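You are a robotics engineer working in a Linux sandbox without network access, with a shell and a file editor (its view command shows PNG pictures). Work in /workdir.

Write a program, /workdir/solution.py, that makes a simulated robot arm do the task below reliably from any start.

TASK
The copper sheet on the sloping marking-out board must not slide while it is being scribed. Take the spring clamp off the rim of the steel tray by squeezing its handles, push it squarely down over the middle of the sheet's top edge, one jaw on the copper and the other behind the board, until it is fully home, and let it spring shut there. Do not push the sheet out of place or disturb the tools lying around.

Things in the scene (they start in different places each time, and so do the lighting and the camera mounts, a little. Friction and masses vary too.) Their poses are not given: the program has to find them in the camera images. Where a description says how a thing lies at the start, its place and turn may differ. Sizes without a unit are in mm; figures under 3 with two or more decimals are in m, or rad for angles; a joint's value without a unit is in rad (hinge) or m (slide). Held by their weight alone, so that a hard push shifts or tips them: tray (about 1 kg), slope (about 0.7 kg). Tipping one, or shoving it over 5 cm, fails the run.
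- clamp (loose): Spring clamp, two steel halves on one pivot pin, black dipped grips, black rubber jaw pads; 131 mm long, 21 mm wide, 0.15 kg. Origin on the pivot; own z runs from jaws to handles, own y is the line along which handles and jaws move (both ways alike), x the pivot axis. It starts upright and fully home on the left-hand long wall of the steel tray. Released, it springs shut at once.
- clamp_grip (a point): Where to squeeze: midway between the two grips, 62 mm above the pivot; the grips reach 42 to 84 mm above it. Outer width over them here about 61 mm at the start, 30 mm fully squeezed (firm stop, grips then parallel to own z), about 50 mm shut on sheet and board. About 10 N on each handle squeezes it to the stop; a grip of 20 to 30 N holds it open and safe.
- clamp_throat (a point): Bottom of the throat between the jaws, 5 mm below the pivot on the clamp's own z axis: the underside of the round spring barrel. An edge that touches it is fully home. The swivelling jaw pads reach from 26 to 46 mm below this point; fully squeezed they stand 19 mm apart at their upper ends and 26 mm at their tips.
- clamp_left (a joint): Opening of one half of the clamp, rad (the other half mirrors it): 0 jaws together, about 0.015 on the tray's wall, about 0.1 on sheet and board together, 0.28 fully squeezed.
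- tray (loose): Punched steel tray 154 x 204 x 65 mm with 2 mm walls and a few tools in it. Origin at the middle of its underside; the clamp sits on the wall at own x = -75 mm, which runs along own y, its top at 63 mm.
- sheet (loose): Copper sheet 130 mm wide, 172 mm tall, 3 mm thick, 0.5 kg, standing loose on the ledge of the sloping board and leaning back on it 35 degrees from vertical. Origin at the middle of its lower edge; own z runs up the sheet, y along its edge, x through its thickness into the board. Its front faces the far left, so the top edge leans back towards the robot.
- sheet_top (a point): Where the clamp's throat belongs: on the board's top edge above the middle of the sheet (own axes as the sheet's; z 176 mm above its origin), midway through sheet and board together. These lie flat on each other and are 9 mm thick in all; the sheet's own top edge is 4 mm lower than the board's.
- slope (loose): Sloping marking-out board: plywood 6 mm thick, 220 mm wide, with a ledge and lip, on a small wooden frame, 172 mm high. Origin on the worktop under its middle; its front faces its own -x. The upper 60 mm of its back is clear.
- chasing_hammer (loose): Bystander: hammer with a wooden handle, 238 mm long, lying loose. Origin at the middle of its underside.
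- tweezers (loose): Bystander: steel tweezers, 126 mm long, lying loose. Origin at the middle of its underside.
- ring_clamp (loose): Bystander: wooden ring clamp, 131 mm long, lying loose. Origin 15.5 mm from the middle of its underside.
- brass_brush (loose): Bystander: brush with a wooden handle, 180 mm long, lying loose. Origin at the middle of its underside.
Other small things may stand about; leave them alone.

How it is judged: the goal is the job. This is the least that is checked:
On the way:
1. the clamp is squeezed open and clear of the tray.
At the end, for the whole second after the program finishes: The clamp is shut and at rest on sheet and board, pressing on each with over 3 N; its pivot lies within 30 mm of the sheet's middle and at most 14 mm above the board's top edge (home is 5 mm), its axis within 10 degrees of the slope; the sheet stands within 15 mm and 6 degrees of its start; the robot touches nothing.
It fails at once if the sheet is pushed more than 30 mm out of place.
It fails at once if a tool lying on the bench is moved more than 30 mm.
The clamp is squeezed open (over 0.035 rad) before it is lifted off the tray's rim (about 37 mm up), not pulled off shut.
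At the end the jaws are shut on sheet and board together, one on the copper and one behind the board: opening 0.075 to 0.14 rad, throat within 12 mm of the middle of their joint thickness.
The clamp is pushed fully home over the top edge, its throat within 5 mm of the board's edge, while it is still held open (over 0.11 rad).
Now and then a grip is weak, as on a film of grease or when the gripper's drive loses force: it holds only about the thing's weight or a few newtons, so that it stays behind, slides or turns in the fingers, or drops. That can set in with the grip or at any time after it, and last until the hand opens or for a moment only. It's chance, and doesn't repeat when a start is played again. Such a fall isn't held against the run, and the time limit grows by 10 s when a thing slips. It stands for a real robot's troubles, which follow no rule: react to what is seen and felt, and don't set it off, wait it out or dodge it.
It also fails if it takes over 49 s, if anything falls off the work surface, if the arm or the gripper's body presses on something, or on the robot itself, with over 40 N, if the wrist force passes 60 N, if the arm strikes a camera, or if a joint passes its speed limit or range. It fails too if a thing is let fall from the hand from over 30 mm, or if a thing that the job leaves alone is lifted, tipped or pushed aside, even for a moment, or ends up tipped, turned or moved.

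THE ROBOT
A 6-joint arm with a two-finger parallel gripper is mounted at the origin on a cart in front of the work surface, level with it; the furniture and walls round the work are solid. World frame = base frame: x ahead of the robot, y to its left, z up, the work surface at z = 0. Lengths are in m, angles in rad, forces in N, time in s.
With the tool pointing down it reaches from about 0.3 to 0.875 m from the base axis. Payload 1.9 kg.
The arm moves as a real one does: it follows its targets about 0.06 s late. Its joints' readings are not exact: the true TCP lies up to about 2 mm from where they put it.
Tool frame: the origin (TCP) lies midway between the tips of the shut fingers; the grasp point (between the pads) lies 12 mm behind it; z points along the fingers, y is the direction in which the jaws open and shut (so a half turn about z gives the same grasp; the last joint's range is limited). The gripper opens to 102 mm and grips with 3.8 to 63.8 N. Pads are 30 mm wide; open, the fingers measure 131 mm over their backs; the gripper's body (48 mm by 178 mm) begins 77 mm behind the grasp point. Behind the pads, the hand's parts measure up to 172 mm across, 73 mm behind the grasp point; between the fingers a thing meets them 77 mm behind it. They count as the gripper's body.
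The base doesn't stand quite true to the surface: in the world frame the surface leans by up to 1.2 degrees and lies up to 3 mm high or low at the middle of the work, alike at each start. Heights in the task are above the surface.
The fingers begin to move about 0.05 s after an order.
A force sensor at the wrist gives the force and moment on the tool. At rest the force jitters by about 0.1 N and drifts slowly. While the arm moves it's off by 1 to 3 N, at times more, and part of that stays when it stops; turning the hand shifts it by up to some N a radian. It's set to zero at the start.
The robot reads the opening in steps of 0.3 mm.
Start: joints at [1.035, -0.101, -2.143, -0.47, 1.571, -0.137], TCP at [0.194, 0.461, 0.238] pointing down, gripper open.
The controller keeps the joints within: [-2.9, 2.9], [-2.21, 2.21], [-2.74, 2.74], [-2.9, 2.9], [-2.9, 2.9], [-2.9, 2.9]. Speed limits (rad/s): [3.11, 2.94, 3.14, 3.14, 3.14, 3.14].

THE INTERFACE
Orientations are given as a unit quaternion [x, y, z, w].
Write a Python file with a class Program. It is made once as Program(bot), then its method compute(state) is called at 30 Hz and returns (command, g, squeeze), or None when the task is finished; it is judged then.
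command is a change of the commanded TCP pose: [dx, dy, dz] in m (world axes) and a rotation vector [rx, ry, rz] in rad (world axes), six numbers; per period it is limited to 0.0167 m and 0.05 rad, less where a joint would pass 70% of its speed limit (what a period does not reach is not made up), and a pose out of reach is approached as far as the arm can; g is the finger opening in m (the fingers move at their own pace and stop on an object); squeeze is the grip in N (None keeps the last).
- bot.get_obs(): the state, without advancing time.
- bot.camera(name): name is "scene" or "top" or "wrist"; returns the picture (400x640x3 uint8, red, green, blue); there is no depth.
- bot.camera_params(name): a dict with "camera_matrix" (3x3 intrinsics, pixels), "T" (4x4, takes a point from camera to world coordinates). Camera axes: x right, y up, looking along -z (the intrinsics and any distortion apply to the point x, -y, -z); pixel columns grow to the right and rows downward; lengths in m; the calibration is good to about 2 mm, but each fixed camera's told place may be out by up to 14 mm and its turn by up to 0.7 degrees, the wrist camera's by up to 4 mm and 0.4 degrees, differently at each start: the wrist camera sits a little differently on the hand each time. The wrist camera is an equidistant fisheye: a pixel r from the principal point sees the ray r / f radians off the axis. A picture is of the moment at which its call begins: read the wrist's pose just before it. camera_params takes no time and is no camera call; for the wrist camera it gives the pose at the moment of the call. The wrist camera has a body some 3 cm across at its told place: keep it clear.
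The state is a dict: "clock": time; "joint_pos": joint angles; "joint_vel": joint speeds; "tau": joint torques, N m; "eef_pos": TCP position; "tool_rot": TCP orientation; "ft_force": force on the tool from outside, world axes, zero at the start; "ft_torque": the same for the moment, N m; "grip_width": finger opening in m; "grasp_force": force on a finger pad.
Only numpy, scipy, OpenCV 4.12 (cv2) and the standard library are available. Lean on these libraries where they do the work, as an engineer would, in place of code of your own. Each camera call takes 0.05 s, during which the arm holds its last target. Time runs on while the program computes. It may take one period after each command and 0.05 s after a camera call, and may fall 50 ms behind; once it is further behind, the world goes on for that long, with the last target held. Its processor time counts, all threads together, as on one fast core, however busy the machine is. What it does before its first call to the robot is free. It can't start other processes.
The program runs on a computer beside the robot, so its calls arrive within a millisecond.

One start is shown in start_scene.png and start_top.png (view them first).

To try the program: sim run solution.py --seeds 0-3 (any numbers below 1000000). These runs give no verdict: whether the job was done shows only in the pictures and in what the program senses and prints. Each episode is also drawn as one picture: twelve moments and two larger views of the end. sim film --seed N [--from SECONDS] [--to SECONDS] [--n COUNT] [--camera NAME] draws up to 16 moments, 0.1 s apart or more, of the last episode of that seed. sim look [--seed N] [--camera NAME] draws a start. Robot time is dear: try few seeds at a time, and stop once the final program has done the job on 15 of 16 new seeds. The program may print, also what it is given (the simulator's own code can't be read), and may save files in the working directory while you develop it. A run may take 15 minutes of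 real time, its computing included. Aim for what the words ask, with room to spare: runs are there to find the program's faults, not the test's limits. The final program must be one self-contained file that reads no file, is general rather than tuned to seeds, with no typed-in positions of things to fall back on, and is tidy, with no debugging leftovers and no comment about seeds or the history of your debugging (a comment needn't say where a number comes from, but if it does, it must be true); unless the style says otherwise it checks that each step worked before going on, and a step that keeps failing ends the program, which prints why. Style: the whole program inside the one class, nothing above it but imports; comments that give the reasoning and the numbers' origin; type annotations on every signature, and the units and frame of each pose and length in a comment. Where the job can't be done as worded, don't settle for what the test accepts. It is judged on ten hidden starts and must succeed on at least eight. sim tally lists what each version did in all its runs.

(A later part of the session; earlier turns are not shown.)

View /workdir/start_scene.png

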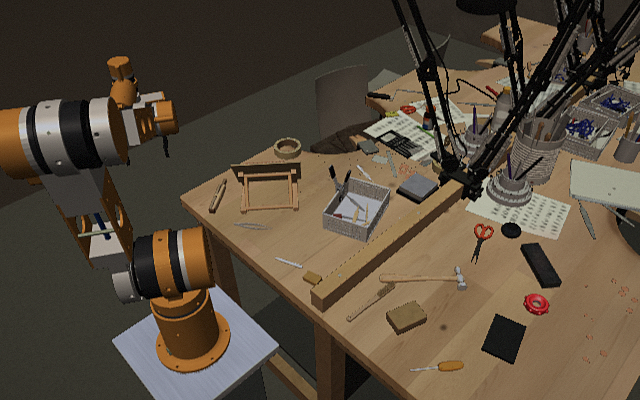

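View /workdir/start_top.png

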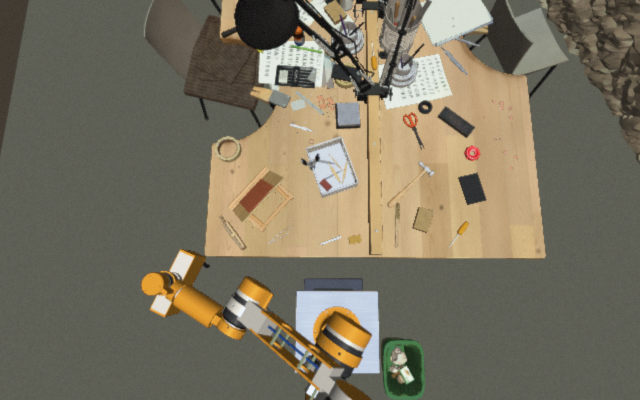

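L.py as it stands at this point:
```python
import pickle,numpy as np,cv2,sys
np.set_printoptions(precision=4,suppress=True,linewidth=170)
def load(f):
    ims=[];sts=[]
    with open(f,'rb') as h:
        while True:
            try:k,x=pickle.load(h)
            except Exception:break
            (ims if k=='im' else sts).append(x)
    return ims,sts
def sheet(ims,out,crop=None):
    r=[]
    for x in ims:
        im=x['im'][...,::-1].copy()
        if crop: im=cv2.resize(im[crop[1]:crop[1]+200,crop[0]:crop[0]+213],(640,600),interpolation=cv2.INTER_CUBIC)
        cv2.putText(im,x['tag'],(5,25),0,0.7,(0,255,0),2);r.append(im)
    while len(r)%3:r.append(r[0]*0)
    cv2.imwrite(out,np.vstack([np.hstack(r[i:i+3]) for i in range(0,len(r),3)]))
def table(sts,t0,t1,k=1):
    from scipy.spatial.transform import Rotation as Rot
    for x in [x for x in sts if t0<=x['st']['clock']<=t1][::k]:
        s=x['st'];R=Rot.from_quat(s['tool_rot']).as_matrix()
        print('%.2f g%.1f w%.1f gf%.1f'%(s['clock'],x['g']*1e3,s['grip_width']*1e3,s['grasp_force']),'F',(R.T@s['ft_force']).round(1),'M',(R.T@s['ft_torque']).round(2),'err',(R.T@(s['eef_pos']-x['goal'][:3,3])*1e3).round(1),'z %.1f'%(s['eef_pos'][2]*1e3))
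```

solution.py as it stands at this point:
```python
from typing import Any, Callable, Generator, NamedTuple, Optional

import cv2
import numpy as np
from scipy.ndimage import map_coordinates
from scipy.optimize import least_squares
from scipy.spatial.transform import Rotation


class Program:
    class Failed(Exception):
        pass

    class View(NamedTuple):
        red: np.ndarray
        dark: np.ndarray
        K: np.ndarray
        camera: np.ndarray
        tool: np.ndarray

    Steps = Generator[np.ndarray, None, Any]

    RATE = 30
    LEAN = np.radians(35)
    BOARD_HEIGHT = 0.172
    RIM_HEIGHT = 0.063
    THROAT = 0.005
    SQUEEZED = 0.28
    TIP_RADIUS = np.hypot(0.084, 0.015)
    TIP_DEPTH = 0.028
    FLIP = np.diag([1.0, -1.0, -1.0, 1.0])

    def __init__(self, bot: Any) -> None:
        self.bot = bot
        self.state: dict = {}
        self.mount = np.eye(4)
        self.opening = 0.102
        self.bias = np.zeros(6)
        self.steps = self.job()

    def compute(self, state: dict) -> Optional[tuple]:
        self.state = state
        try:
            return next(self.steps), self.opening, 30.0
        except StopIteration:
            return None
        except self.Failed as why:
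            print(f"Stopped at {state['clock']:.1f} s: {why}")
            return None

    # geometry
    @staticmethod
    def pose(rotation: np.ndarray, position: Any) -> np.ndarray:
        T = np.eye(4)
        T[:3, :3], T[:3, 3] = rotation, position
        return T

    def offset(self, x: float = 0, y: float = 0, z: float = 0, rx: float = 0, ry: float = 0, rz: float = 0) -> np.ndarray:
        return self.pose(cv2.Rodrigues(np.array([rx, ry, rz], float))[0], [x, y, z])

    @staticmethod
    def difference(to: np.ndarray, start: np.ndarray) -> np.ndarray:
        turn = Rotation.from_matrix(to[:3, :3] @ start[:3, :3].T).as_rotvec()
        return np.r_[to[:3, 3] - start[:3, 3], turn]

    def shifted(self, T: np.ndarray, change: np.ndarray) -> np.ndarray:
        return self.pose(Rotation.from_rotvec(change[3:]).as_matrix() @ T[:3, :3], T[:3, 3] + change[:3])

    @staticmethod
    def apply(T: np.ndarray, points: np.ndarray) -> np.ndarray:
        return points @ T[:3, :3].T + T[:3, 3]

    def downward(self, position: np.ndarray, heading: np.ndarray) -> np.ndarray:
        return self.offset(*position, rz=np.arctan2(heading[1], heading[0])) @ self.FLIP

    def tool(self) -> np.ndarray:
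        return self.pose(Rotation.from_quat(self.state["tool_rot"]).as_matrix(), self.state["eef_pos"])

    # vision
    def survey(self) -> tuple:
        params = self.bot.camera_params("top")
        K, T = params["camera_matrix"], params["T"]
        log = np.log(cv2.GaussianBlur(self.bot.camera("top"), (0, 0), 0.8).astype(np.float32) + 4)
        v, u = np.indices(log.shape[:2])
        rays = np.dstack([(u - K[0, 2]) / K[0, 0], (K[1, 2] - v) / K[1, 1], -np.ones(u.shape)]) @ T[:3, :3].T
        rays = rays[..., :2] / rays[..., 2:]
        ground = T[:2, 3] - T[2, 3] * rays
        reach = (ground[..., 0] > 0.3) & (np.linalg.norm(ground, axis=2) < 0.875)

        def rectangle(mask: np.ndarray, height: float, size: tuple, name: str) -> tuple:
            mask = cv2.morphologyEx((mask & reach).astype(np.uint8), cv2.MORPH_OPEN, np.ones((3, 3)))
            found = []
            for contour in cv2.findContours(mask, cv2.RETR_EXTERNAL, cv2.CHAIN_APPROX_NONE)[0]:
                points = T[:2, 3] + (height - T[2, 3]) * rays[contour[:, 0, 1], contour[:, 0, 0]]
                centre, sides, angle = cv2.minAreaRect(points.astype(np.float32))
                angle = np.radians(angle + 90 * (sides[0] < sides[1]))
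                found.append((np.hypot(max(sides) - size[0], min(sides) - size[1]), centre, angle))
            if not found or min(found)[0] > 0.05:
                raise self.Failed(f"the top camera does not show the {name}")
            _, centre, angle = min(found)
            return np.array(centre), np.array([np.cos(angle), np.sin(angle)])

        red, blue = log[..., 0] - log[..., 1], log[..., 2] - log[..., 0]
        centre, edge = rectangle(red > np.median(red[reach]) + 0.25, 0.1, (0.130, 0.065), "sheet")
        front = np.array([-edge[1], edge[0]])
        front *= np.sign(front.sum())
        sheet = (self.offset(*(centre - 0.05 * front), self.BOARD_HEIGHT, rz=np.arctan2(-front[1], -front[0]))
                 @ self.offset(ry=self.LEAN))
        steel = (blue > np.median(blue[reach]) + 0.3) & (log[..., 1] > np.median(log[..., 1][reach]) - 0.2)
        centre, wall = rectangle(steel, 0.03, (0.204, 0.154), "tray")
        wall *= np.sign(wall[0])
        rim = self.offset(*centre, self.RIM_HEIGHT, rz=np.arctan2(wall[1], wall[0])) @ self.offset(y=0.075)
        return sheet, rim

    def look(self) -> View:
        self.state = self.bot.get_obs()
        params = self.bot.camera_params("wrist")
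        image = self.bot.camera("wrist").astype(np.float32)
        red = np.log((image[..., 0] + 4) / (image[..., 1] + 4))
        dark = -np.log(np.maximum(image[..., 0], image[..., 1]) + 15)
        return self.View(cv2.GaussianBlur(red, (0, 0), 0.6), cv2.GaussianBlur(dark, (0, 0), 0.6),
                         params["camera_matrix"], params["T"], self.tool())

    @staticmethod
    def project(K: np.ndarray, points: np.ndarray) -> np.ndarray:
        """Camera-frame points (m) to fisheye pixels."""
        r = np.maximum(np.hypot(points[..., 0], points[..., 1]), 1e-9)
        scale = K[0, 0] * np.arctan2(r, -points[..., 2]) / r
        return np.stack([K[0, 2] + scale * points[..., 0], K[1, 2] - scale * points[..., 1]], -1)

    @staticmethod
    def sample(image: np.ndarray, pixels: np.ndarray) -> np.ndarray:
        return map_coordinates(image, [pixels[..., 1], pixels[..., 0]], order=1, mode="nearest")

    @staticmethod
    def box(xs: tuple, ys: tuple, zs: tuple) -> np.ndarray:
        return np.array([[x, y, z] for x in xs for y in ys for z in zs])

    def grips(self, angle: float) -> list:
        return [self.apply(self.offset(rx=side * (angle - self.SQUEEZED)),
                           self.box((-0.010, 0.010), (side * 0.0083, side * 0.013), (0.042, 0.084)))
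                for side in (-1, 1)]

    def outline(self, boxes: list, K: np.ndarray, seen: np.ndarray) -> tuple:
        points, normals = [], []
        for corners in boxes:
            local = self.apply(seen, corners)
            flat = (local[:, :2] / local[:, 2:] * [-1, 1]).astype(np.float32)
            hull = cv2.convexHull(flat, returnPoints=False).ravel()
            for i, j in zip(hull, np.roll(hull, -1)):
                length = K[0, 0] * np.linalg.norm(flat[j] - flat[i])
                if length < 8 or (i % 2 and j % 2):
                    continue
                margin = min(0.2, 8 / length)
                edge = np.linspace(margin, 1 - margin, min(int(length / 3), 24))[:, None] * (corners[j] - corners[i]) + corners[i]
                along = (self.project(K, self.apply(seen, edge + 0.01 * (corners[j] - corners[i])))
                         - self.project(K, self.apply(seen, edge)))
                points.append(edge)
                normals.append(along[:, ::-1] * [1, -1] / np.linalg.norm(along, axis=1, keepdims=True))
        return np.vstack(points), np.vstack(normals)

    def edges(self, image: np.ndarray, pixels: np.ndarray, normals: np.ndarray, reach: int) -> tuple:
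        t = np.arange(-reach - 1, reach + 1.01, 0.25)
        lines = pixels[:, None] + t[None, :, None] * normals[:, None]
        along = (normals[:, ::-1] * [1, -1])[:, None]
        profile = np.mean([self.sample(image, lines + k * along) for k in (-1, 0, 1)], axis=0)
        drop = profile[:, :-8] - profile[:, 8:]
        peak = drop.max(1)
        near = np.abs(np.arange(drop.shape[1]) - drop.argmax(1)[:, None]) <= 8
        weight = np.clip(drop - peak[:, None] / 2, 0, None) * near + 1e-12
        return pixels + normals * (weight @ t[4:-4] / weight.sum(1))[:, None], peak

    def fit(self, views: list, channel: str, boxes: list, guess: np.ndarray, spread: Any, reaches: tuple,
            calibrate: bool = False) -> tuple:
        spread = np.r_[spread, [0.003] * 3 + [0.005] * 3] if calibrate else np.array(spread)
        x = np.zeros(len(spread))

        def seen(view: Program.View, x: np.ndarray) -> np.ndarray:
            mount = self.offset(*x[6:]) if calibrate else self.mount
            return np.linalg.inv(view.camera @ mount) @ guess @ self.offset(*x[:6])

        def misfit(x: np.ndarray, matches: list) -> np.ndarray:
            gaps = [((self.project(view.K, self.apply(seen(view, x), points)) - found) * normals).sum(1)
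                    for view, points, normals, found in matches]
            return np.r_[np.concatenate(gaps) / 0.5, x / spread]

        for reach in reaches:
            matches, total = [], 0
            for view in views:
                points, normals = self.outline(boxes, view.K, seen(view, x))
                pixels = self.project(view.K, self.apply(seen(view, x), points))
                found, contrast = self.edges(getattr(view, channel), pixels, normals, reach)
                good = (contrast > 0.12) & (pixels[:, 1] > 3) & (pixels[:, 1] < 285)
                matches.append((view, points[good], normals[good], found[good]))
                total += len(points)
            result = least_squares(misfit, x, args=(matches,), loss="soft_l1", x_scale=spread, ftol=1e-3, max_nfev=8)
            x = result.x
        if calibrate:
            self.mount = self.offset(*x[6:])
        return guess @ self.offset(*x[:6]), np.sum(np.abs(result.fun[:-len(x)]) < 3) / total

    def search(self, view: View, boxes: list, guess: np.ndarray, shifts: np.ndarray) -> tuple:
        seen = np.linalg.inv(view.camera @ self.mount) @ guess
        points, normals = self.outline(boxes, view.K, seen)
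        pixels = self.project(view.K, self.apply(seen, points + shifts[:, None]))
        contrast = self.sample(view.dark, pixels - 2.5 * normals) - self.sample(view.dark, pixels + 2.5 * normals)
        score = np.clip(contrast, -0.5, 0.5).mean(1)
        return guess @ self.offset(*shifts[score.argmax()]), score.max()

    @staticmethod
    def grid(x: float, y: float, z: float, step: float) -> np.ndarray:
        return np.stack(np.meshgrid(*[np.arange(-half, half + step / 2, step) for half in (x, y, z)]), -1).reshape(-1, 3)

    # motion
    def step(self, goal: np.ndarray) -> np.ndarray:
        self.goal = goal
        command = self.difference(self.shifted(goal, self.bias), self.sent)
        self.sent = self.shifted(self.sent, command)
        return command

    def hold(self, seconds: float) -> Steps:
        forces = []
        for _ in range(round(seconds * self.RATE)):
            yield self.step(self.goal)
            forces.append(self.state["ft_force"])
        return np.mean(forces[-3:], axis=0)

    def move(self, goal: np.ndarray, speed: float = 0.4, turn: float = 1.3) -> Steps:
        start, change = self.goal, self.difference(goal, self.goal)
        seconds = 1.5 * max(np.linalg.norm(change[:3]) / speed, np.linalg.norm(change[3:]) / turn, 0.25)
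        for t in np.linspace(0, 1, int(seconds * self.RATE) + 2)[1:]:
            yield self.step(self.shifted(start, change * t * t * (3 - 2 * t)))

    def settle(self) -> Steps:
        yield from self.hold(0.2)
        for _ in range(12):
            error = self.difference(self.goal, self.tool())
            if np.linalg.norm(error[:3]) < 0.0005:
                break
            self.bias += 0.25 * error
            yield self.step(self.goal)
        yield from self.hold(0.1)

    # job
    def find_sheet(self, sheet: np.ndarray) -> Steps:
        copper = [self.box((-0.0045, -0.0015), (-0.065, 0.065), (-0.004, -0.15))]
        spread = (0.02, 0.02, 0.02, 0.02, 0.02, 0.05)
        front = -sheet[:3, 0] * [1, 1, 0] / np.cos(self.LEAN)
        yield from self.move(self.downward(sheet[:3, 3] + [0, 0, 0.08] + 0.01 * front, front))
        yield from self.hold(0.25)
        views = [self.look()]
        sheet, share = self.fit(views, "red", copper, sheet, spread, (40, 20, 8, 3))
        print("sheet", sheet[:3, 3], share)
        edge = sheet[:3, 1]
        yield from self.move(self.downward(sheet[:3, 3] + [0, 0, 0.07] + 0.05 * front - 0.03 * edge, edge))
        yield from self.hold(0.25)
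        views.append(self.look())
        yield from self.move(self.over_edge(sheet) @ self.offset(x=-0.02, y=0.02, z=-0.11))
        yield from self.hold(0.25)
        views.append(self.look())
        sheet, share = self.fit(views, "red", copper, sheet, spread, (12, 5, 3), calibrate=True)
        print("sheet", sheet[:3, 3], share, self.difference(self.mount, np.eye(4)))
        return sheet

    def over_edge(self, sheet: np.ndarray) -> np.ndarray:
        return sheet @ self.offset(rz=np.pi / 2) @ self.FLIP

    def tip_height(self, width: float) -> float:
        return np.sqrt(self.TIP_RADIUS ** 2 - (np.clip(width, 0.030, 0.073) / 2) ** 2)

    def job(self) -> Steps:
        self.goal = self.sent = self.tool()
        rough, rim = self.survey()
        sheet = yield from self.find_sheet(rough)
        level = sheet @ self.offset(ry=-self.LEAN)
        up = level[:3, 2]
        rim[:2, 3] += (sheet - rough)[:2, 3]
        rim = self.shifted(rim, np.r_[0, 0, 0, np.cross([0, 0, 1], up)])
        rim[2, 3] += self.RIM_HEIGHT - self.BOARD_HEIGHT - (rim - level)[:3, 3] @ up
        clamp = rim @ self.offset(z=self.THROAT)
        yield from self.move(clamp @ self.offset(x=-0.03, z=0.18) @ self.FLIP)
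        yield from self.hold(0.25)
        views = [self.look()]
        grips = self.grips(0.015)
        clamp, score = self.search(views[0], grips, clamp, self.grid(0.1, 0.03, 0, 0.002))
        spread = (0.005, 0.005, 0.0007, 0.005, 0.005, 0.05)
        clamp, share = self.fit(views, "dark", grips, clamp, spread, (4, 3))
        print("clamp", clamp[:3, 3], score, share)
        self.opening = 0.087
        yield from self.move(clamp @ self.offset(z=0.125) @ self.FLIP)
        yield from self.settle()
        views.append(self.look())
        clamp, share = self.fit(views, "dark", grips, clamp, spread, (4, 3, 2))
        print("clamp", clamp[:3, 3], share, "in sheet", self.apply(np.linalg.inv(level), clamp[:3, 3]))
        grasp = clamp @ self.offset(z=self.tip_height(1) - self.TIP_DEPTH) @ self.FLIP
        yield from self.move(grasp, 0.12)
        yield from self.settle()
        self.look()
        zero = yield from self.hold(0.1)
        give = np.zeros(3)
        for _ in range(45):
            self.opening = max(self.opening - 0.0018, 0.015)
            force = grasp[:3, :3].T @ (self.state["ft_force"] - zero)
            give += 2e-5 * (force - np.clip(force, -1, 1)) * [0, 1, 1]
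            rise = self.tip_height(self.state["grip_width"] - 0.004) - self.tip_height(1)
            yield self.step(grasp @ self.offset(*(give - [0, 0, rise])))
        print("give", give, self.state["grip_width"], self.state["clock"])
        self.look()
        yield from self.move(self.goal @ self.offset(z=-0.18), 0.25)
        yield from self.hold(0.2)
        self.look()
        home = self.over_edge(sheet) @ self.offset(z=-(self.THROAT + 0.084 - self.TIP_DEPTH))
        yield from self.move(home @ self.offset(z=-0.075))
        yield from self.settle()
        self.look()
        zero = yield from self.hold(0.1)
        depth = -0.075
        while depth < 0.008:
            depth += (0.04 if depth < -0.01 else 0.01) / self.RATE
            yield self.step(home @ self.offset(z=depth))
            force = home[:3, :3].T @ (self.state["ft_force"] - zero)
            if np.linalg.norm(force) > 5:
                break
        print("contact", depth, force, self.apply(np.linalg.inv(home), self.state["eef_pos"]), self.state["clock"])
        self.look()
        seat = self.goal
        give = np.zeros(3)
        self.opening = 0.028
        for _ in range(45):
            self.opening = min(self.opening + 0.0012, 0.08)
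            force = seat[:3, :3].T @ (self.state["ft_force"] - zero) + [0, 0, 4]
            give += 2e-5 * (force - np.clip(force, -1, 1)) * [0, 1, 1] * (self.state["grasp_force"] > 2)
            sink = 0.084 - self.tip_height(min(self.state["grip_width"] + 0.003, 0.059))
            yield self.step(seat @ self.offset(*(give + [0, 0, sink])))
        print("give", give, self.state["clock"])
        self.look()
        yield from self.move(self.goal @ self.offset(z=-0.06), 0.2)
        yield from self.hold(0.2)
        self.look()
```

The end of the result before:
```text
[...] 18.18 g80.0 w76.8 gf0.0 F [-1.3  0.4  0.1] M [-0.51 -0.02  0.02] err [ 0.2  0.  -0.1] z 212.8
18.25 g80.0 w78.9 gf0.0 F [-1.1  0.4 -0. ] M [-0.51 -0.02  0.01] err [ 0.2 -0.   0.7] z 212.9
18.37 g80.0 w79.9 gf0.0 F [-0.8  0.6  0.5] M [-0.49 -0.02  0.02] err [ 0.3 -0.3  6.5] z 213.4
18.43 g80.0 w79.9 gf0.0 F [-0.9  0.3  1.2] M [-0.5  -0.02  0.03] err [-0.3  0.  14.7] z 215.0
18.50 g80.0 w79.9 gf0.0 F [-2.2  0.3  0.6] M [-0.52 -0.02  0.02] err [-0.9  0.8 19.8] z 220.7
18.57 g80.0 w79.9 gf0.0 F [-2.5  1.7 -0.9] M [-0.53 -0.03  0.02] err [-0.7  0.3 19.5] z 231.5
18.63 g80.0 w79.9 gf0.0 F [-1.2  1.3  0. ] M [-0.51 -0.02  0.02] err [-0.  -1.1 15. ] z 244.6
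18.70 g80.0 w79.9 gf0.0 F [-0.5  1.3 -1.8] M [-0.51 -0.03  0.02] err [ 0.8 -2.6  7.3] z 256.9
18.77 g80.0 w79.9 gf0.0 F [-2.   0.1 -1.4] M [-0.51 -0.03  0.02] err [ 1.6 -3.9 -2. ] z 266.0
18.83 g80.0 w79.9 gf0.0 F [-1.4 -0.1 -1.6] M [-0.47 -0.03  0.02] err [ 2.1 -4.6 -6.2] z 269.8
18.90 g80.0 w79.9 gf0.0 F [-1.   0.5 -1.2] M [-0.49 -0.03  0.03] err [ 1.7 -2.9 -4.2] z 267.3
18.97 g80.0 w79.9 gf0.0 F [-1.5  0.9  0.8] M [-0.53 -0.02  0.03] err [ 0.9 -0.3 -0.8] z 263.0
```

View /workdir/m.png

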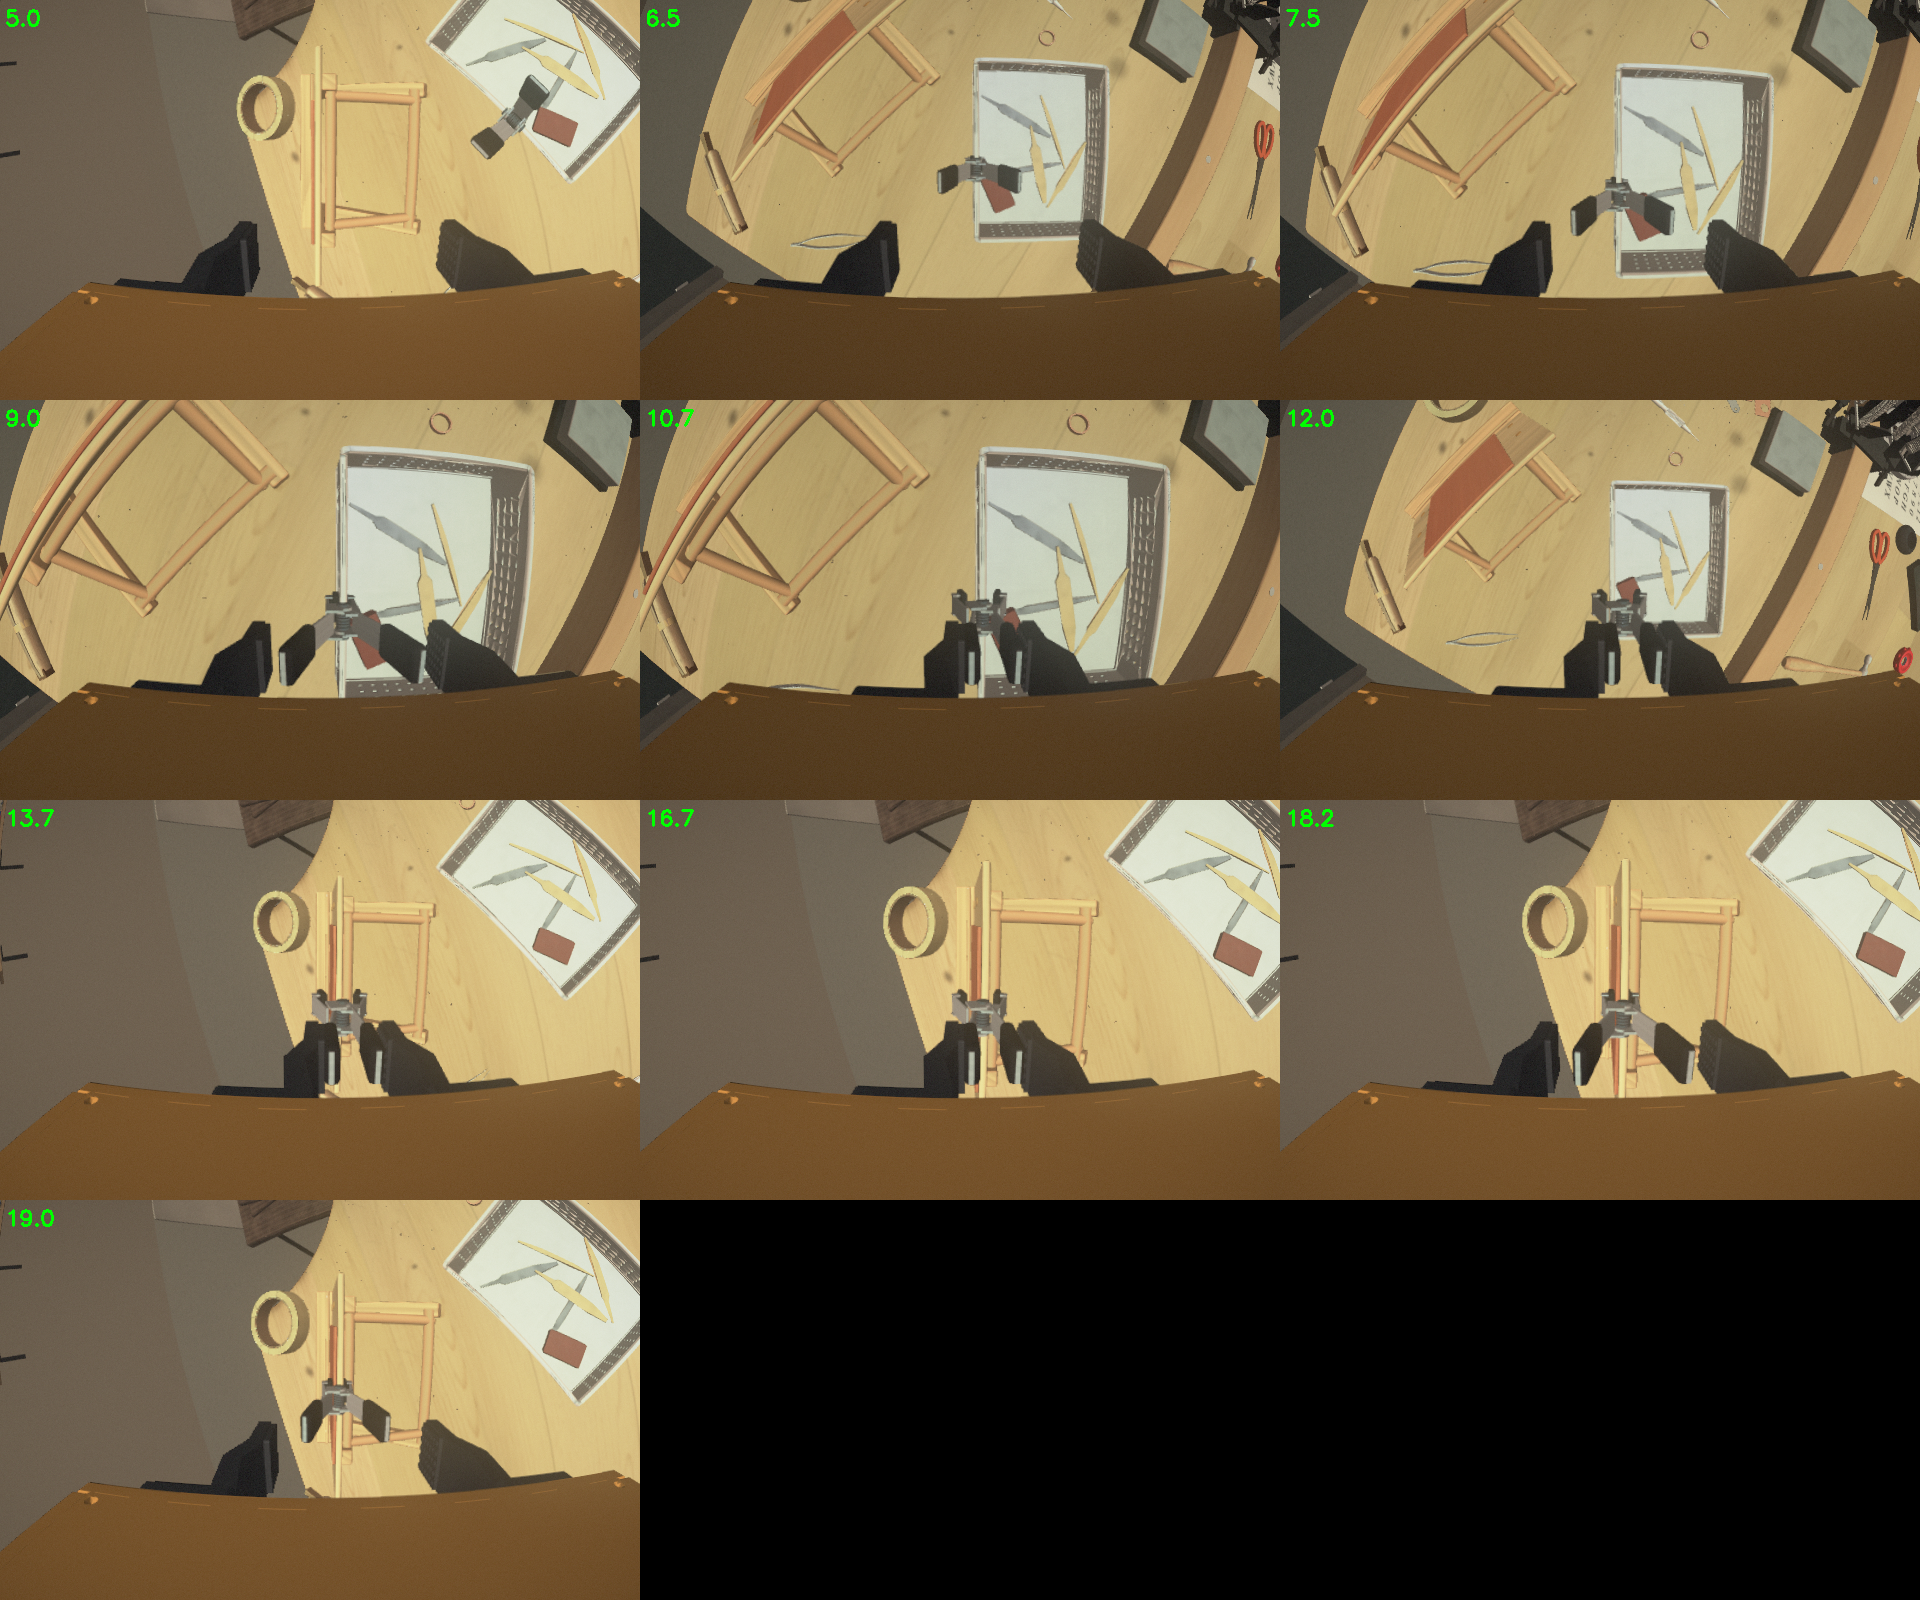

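```bash
cd /workdir; python3 - <<'E'
s=open('solution.py').read()
s=s.replace("x=-0.02, y=0.02, z=-0.11","x=-0.02, y=-0.015, z=-0.11")
s=s.replace("            self.bias += 0.25 * error\n","").replace("< 0.0005:","< 0.001:")
s=s.replace("        yield from self.move(grasp, 0.12)\n","""        zero = self.state["ft_force"]
        for command in self.move(grasp, 0.08):
            if np.linalg.norm(self.state["ft_force"] - zero) > 6:
                self.look()
                raise self.Failed("blocked")
            yield command
""")
open('solution.py','w').write(s)
E
cat solution.py harness.txt > dev.py; for s in 0 11 20 21 30 6; do sim run dev.py --seeds $s; done
```

```text
seed 0: ran (21.88 s)
  peaks (forces smoothed over 0.04 s; joint_speed as a share of its limit): {'wrist_N': 7.83, 'joint_speed': 0.7}
  printed:
    /workdir/d/r_21805845.pkl
    sheet [0.5616 0.258  0.1674] 1.0
    sheet [0.5622 0.2609 0.1693] 1.0 [-0.0028  0.0016  0.0017 -0.0003 -0.0022 -0.003 ]
    clamp [0.6254 0.1005 0.0689] 0.5 1.0
    clamp [0.6255 0.1001 0.0689] 1.0 in sheet [ 0.027   0.1688 -0.1036]
    give [0. 0. 0.] 0.029064 11.85
    contact 0.0013333333333333476 [-0.1463 -1.2447 -5.0113] [-0.0003 -0.0033  0.0017] 18.2667
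    give [ 0.     -0.0012 -0.0007] 19.8167
seed 0 drawn, picture: /workdir/pics/film_5_0.png
1 run
seed 11: ran (21.08 s)
  peaks (forces smoothed over 0.04 s; joint_speed as a share of its limit): {'wrist_N': 7.82, 'joint_speed': 0.7}
  printed:
    /workdir/d/r_21811125.pkl
    sheet [0.4827 0.3298 0.1638] 1.0
    sheet [0.4832 0.3343 0.1675] 1.0 [-0.002   0.0014  0.0036  0.0017  0.006   0.0002]
    clamp [0.5002 0.1962 0.0667] 0.5 1.0
    clamp [0.5003 0.1961 0.0672] 1.0 in sheet [ 0.0558  0.1252 -0.1032]
    give [0. 0. 0.] 0.029064 11.2833
    contact 0.00033333333333334774 [ 0.4012  0.4639 -5.7942] [-0.0003 -0.0023  0.    ] 17.4667
    give [ 0.     -0.0006 -0.0007] 19.0167
seed 11 drawn, picture: /workdir/pics/film_6_11.png
1 run
seed 20: ran (20.15 s)
  peaks (forces smoothed over 0.04 s; joint_speed as a share of its limit): {'wrist_N': 5.84, 'joint_speed': 0.6}
  printed:
    /workdir/d/r_21816173.pkl
    sheet [0.5151 0.268  0.1679] 1.0
    sheet [0.5138 0.2688 0.1676] 0.989247311827957 [-0.0019 -0.0008 -0.0006  0.0033 -0.0013 -0.0026]
    clamp [0.602  0.0883 0.0672] 0.48450565 1.0
    clamp [0.602  0.0884 0.0672] 1.0 in sheet [ 0.0835  0.1806 -0.1041]
    give [0. 0. 0.] 0.029064 10.65
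    contact 0.0020000000000000144 [-0.4091  1.2522 -5.357 ] [ 0.0001 -0.001   0.0009] 16.5333
    give [ 0.     -0.      0.0001] 18.0833
seed 20 drawn, picture: /workdir/pics/film_7_20.png
1 run
seed 21: ran (20.88 s)
  peaks (forces smoothed over 0.04 s; joint_speed as a share of its limit): {'wrist_N': 6.05, 'joint_speed': 0.7}
  printed:
    /workdir/d/r_21821004.pkl
    sheet [0.5896 0.2614 0.1674] 1.0
    sheet [0.587  0.2624 0.1683] 1.0 [-0.0015 -0.0015  0.0001 -0.001   0.0029 -0.0012]
    clamp [0.6374 0.1147 0.0676] 0.5 1.0
    clamp [0.6371 0.1141 0.0681] 1.0 in sheet [ 0.0393  0.1494 -0.1034]
    give [0.     0.     0.0001] 0.029064 11.4833
    contact -0.0003333333333333189 [-0.3388  0.9009 -5.741 ] [-0.0003 -0.0027  0.0005] 17.2667
    give [ 0.     -0.0002 -0.0003] 18.8167
seed 21 drawn, picture: /workdir/pics/film_8_21.png
1 run
seed 30: ran (20.65 s)
  peaks (forces smoothed over 0.04 s; joint_speed as a share of its limit): {'wrist_N': 6.18, 'joint_speed': 0.63}
  printed:
    /workdir/d/r_21825908.pkl
    sheet [0.5357 0.3012 0.1641] 1.0
    sheet [0.5355 0.3027 0.1669] 1.0 [-0.0021  0.0014  0.0026 -0.0036 -0.0038 -0.001 ]
    clamp [0.5511 0.134  0.0668] 0.5 1.0
    clamp [0.5513 0.1337 0.0661] 1.0 in sheet [ 0.126   0.1108 -0.1041]
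    give [0. 0. 0.] 0.029064 11.0833
    contact 0.002333333333333348 [-0.4858  0.4924 -5.2677] [ 0.0002 -0.0013  0.001 ] 17.0333
    give [ 0.     -0.0002 -0.0001] 18.5833
seed 30 drawn, picture: /workdir/pics/film_9_30.png
1 run
seed 6: ran (20.58 s)
  peaks (forces smoothed over 0.04 s; joint_speed as a share of its limit): {'wrist_N': 6.39, 'joint_speed': 0.7}
  printed:
    /workdir/d/r_21830886.pkl
    sheet [0.5017 0.3506 0.1677] 1.0
    sheet [0.4999 0.3524 0.1667] 1.0 [-0.003   0.0001 -0.0014  0.0008 -0.0014 -0.0019]
    clamp [0.469  0.1607 0.0661] 0.5 1.0
    clamp [0.4693 0.1609 0.0668] 1.0 in sheet [ 0.1565  0.1116 -0.103 ]
    give [ 0.  0. -0.] 0.029064 11.05
    contact 0.00033333333333334774 [-0.2068  1.2026 -6.1214] [-0.0001 -0.0019  0.0002] 16.9667
    give [ 0.     -0.0001 -0.    ] 18.5167
seed 6 drawn, picture: /workdir/pics/film_10_6.png
1 run
```

```bash
cd /workdir; python3 -c "
from L import *
import glob
fs=sorted(glob.glob('d/r_*'));o=[]
for f in fs[1:]:
    i,s=load(f);v=np.array([abs(x['st']['joint_vel']) for x in s]);q=np.array([x['st']['joint_pos'] for x in s]);print(v.max(0),[round(s[k]['st']['clock'],1) for k in v.argmax(0)],q.min(0),q.max(0))
    o+=[i[6],i[-1]]
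sheet(o,'m.png')"
```

View /workdir/m.png

View /workdir/pics/film_8_21.png

```text
[0.708  1.1414 1.7064 2.1992 0.3981 1.4139] [0.8, 7.2, 4.5, 4.6, 13.8, 5.8] [ 0.071  -0.1063 -2.4493 -1.6853  1.5264 -0.2334] [ 1.035   0.4704 -1.6143 -0.2576  1.7703  1.4116]
[0.7136 0.9552 1.6015 2.1973 0.311  1.3704] [0.6, 19.4, 4.0, 4.2, 13.1, 5.4] [ 0.2645 -0.2006 -2.5426 -1.7663  1.5342 -0.137 ] [ 1.035   0.2985 -1.7377 -0.2666  1.6846  1.5618]
[0.7542 0.9894 1.5285 1.8927 0.8087 1.3676] [0.8, 18.4, 4.3, 4.3, 4.5, 2.8] [ 0.0438 -0.184  -2.522  -1.5974  1.55   -0.5449] [ 1.035   0.4122 -1.7145 -0.2819  1.9705  1.1276]
[0.6612 1.0441 1.7338 2.199  0.5127 1.3225] [0.8, 6.8, 4.5, 4.7, 13.3, 3.1] [ 0.0884 -0.1009 -2.3805 -1.6405  1.519  -0.2764] [ 1.035   0.5047 -1.5423 -0.2228  1.767   1.3573]
[0.7116 1.2732 1.5768 1.9852 0.8237 1.369 ] [0.7, 6.8, 4.2, 4.3, 4.4, 5.5] [ 0.1109 -0.1488 -2.4214 -1.5605  1.5478 -0.5176] [ 1.035   0.327  -1.6939 -0.294   1.9665  1.1124]
[0.6766 0.8985 1.6952 2.2008 0.5098 1.3964] [0.7, 18.9, 4.1, 4.2, 12.8, 5.3] [ 0.1999 -0.2287 -2.4784 -1.7024  1.5414 -0.2885] [ 1.035   0.3271 -1.6631 -0.2678  1.7945  1.3451]
```

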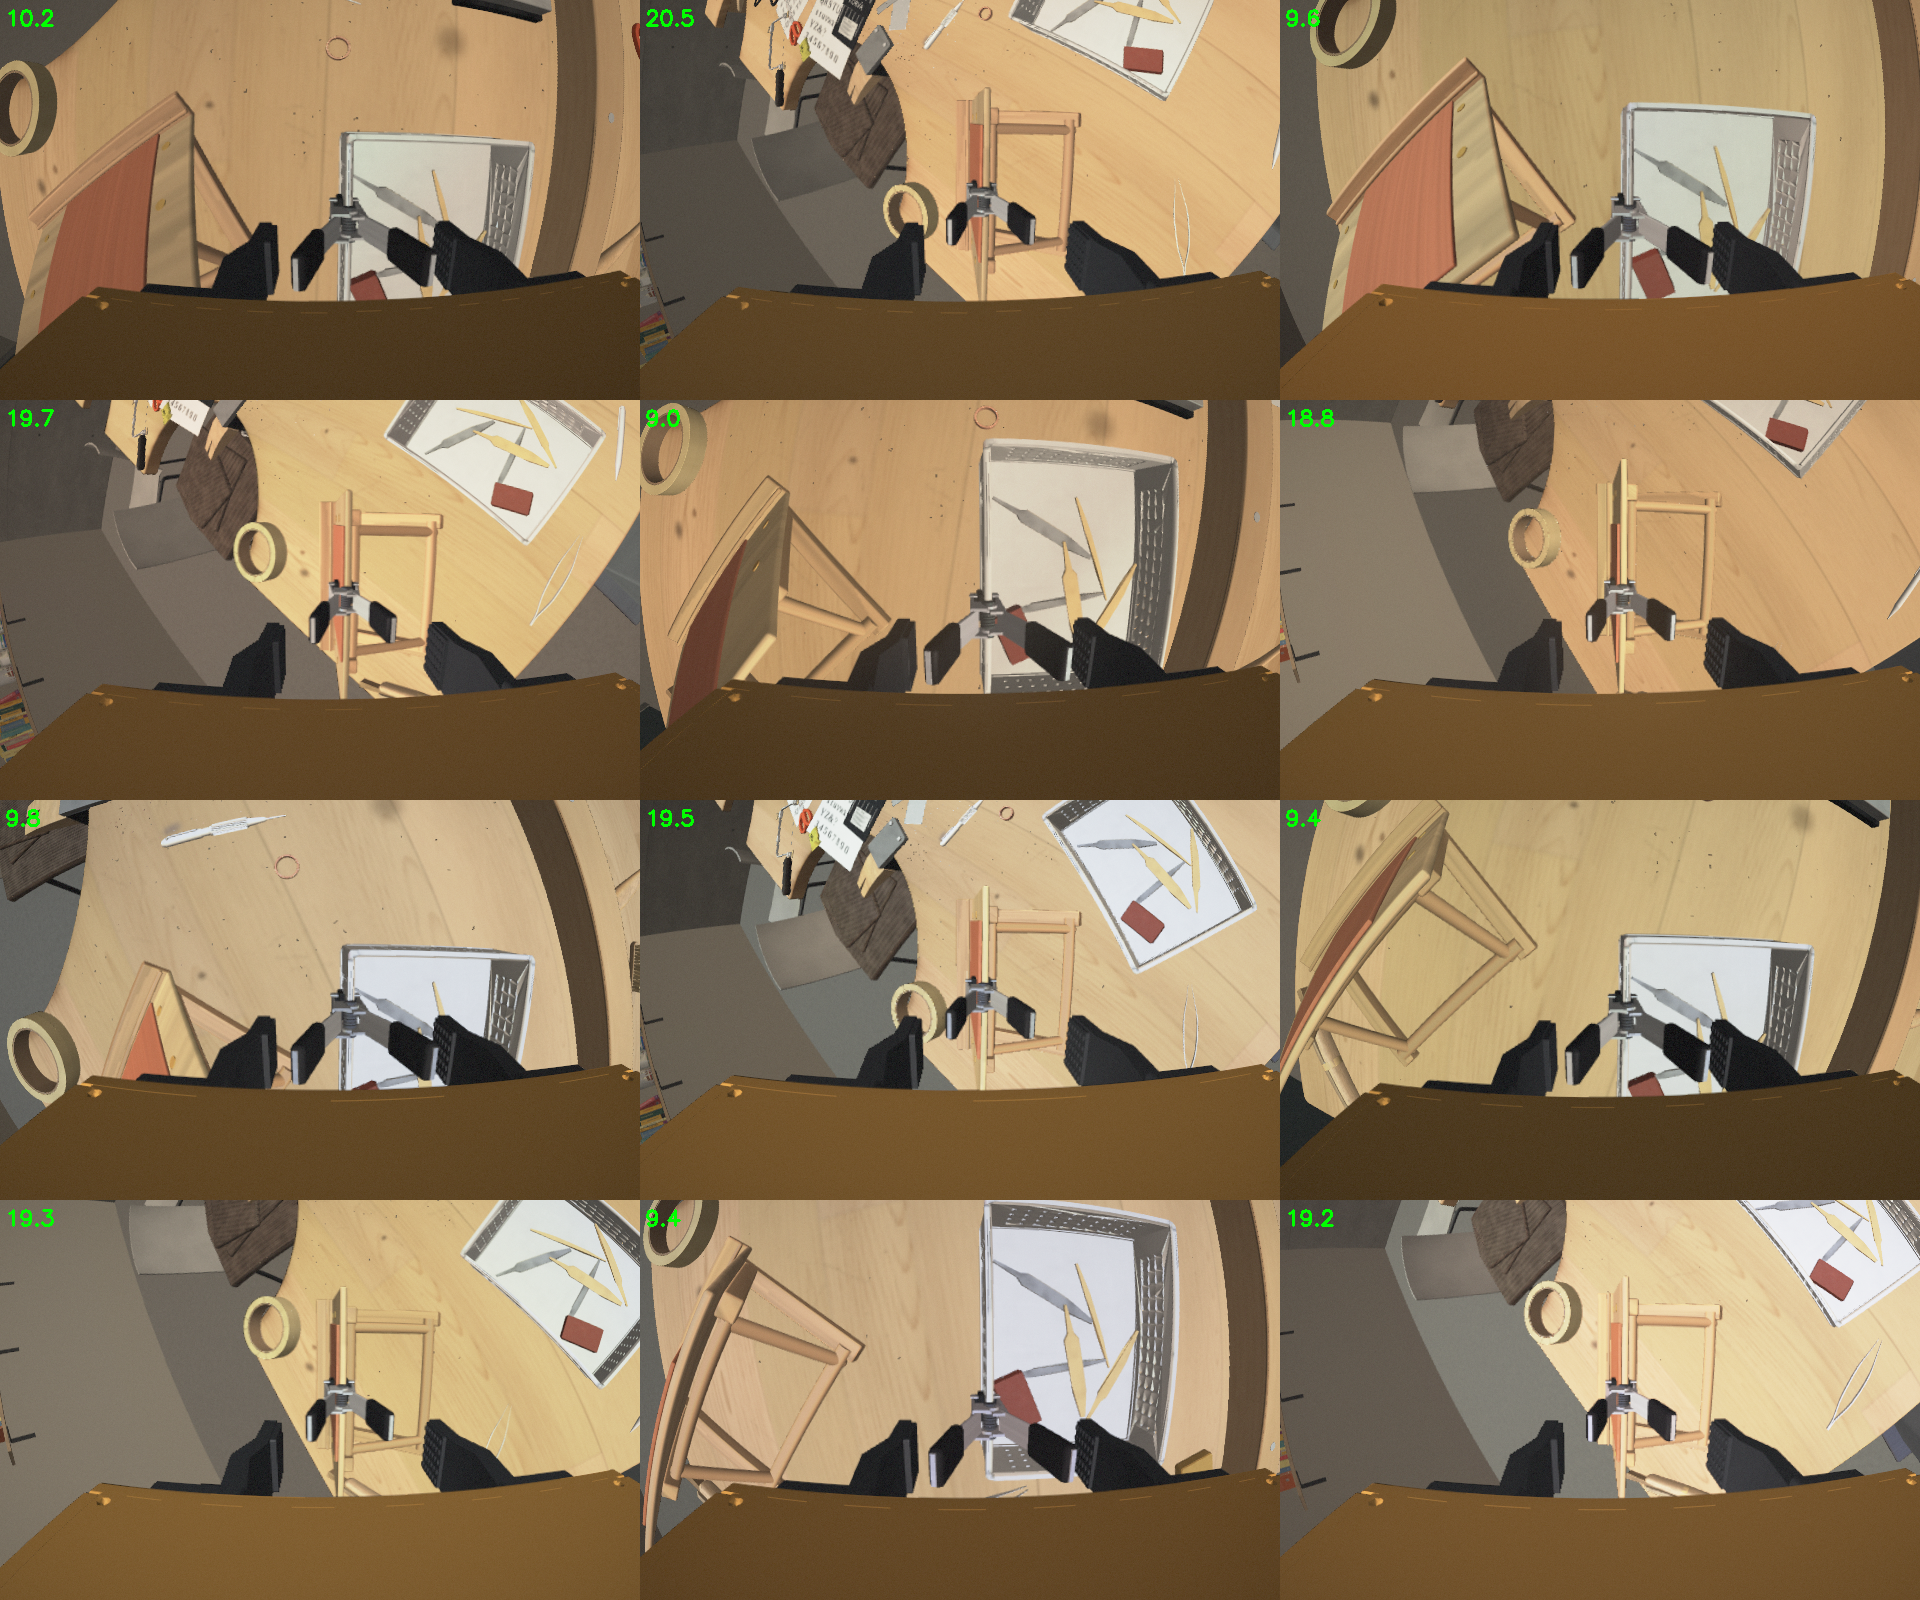

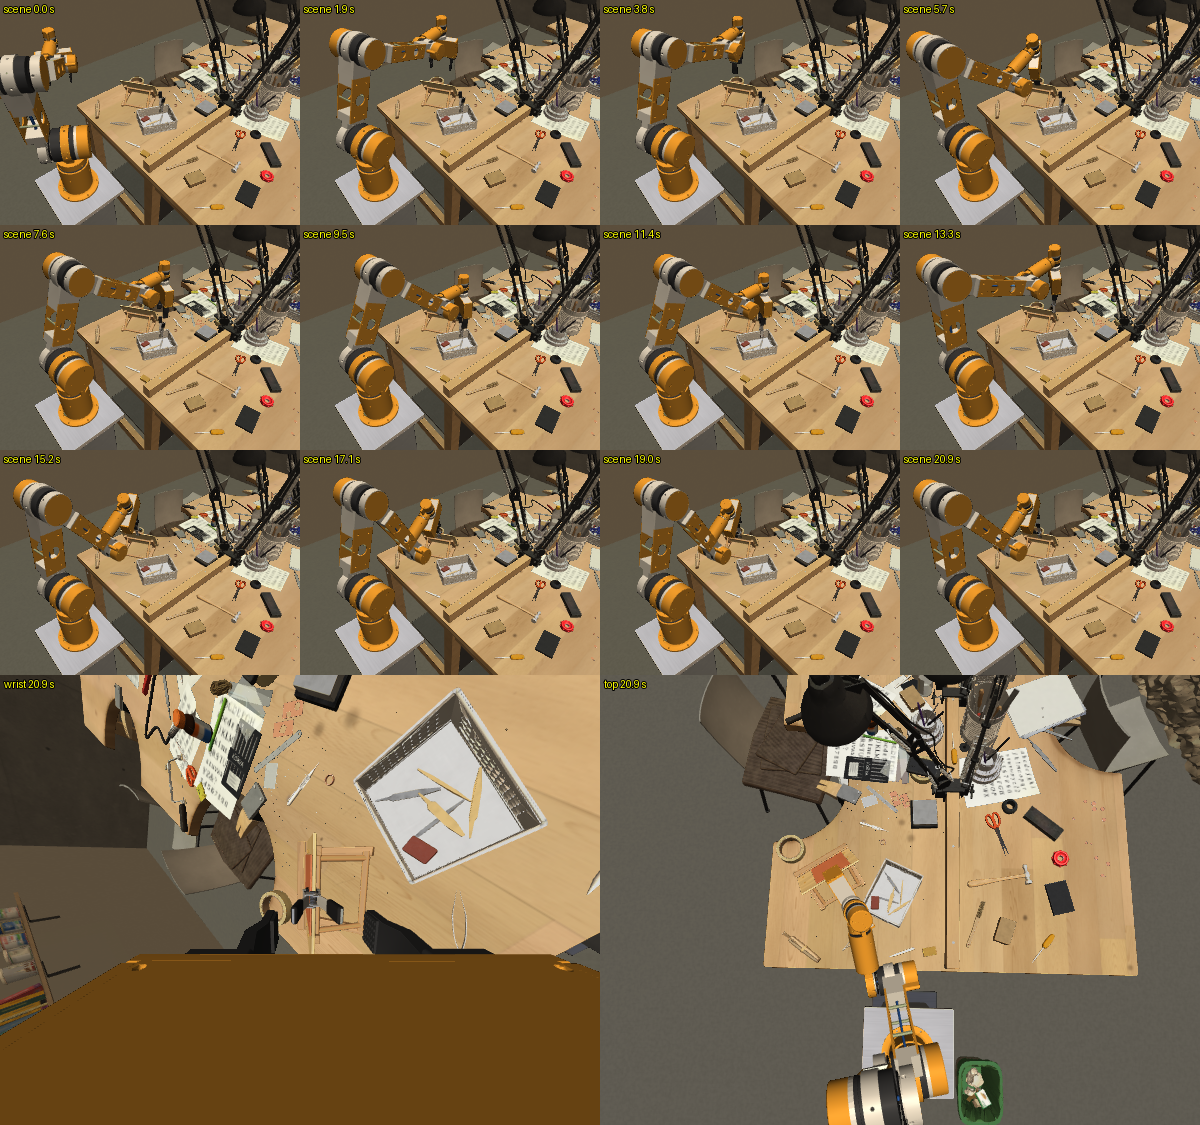

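```bash
cd /workdir; cat > kin.py <<'E'
from L import *
import glob
from scipy.spatial.transform import Rotation as Rot
from scipy.optimize import least_squares
def frames(q):
    q=np.atleast_2d(q);R=[Rot.from_euler('z',q[:,0])]
    for ax,a in(('y',q[:,1]),('y',-q[:,2]),('y',q[:,3])): R.append(R[-1]*Rot.from_euler(ax,a))
    return R
if __name__=='__main__':
    S=[x['st'] for f in sorted(glob.glob('d/r_*')) for x in load(f)[1]][::5]
    q=np.array([s['joint_pos'] for s in S]);p=np.array([s['eef_pos'] for s in S]);Rt=Rot.from_quat([s['tool_rot'] for s in S])
    R=frames(q);rel=R[3].inv()*Rt
    for k in(0,30,100,250):print(q[k],rel[k].as_matrix())
    A=np.concatenate([np.tile([[0],[0],[1.]],(len(q),1,1)),R[0].as_matrix()[...,:2],R[1].as_matrix()[...,::2],R[2].as_matrix()[...,::2],R[3].as_matrix()[...,::2],Rt.as_matrix()[...,2:]],2)
    x,*_=np.linalg.lstsq(A.reshape(-1,10),p.ravel(),rcond=None);print(x,abs(A@x-p).max())
E
python3 kin.py
```

```text
[ 1.035  -0.1009 -2.1434 -0.4698  1.5708 -0.137 ] [[-0.      0.      1.    ]
 [ 0.1366 -0.9906  0.    ]
 [ 0.9906  0.1366 -0.    ]]
[ 0.0563  0.0672 -2.2924 -1.0666  2.0955  0.4897] [[ 0.2356  0.4421  0.8654]
 [-0.4071 -0.7637  0.501 ]
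 [ 0.8825 -0.4703 -0.    ]]
[ 0.114   0.2886 -2.1925 -1.24    2.0883  0.575 ] [[ 0.269   0.4151  0.8691]
 [-0.4727 -0.7293  0.4947]
 [ 0.8392 -0.5439 -0.    ]]
[ 0.5358  0.2802 -1.7385 -0.4451  1.5692  1.5593] [[-0.0016 -0.      1.    ]
 [-0.9999 -0.0115 -0.0016]
 [ 0.0115 -0.9999 -0.    ]]
[ 0.287   0.      0.0683 -0.      0.3561 -0.      0.3591 -0.      0.2112  0.24  ] 9.992007221626409e-16
```

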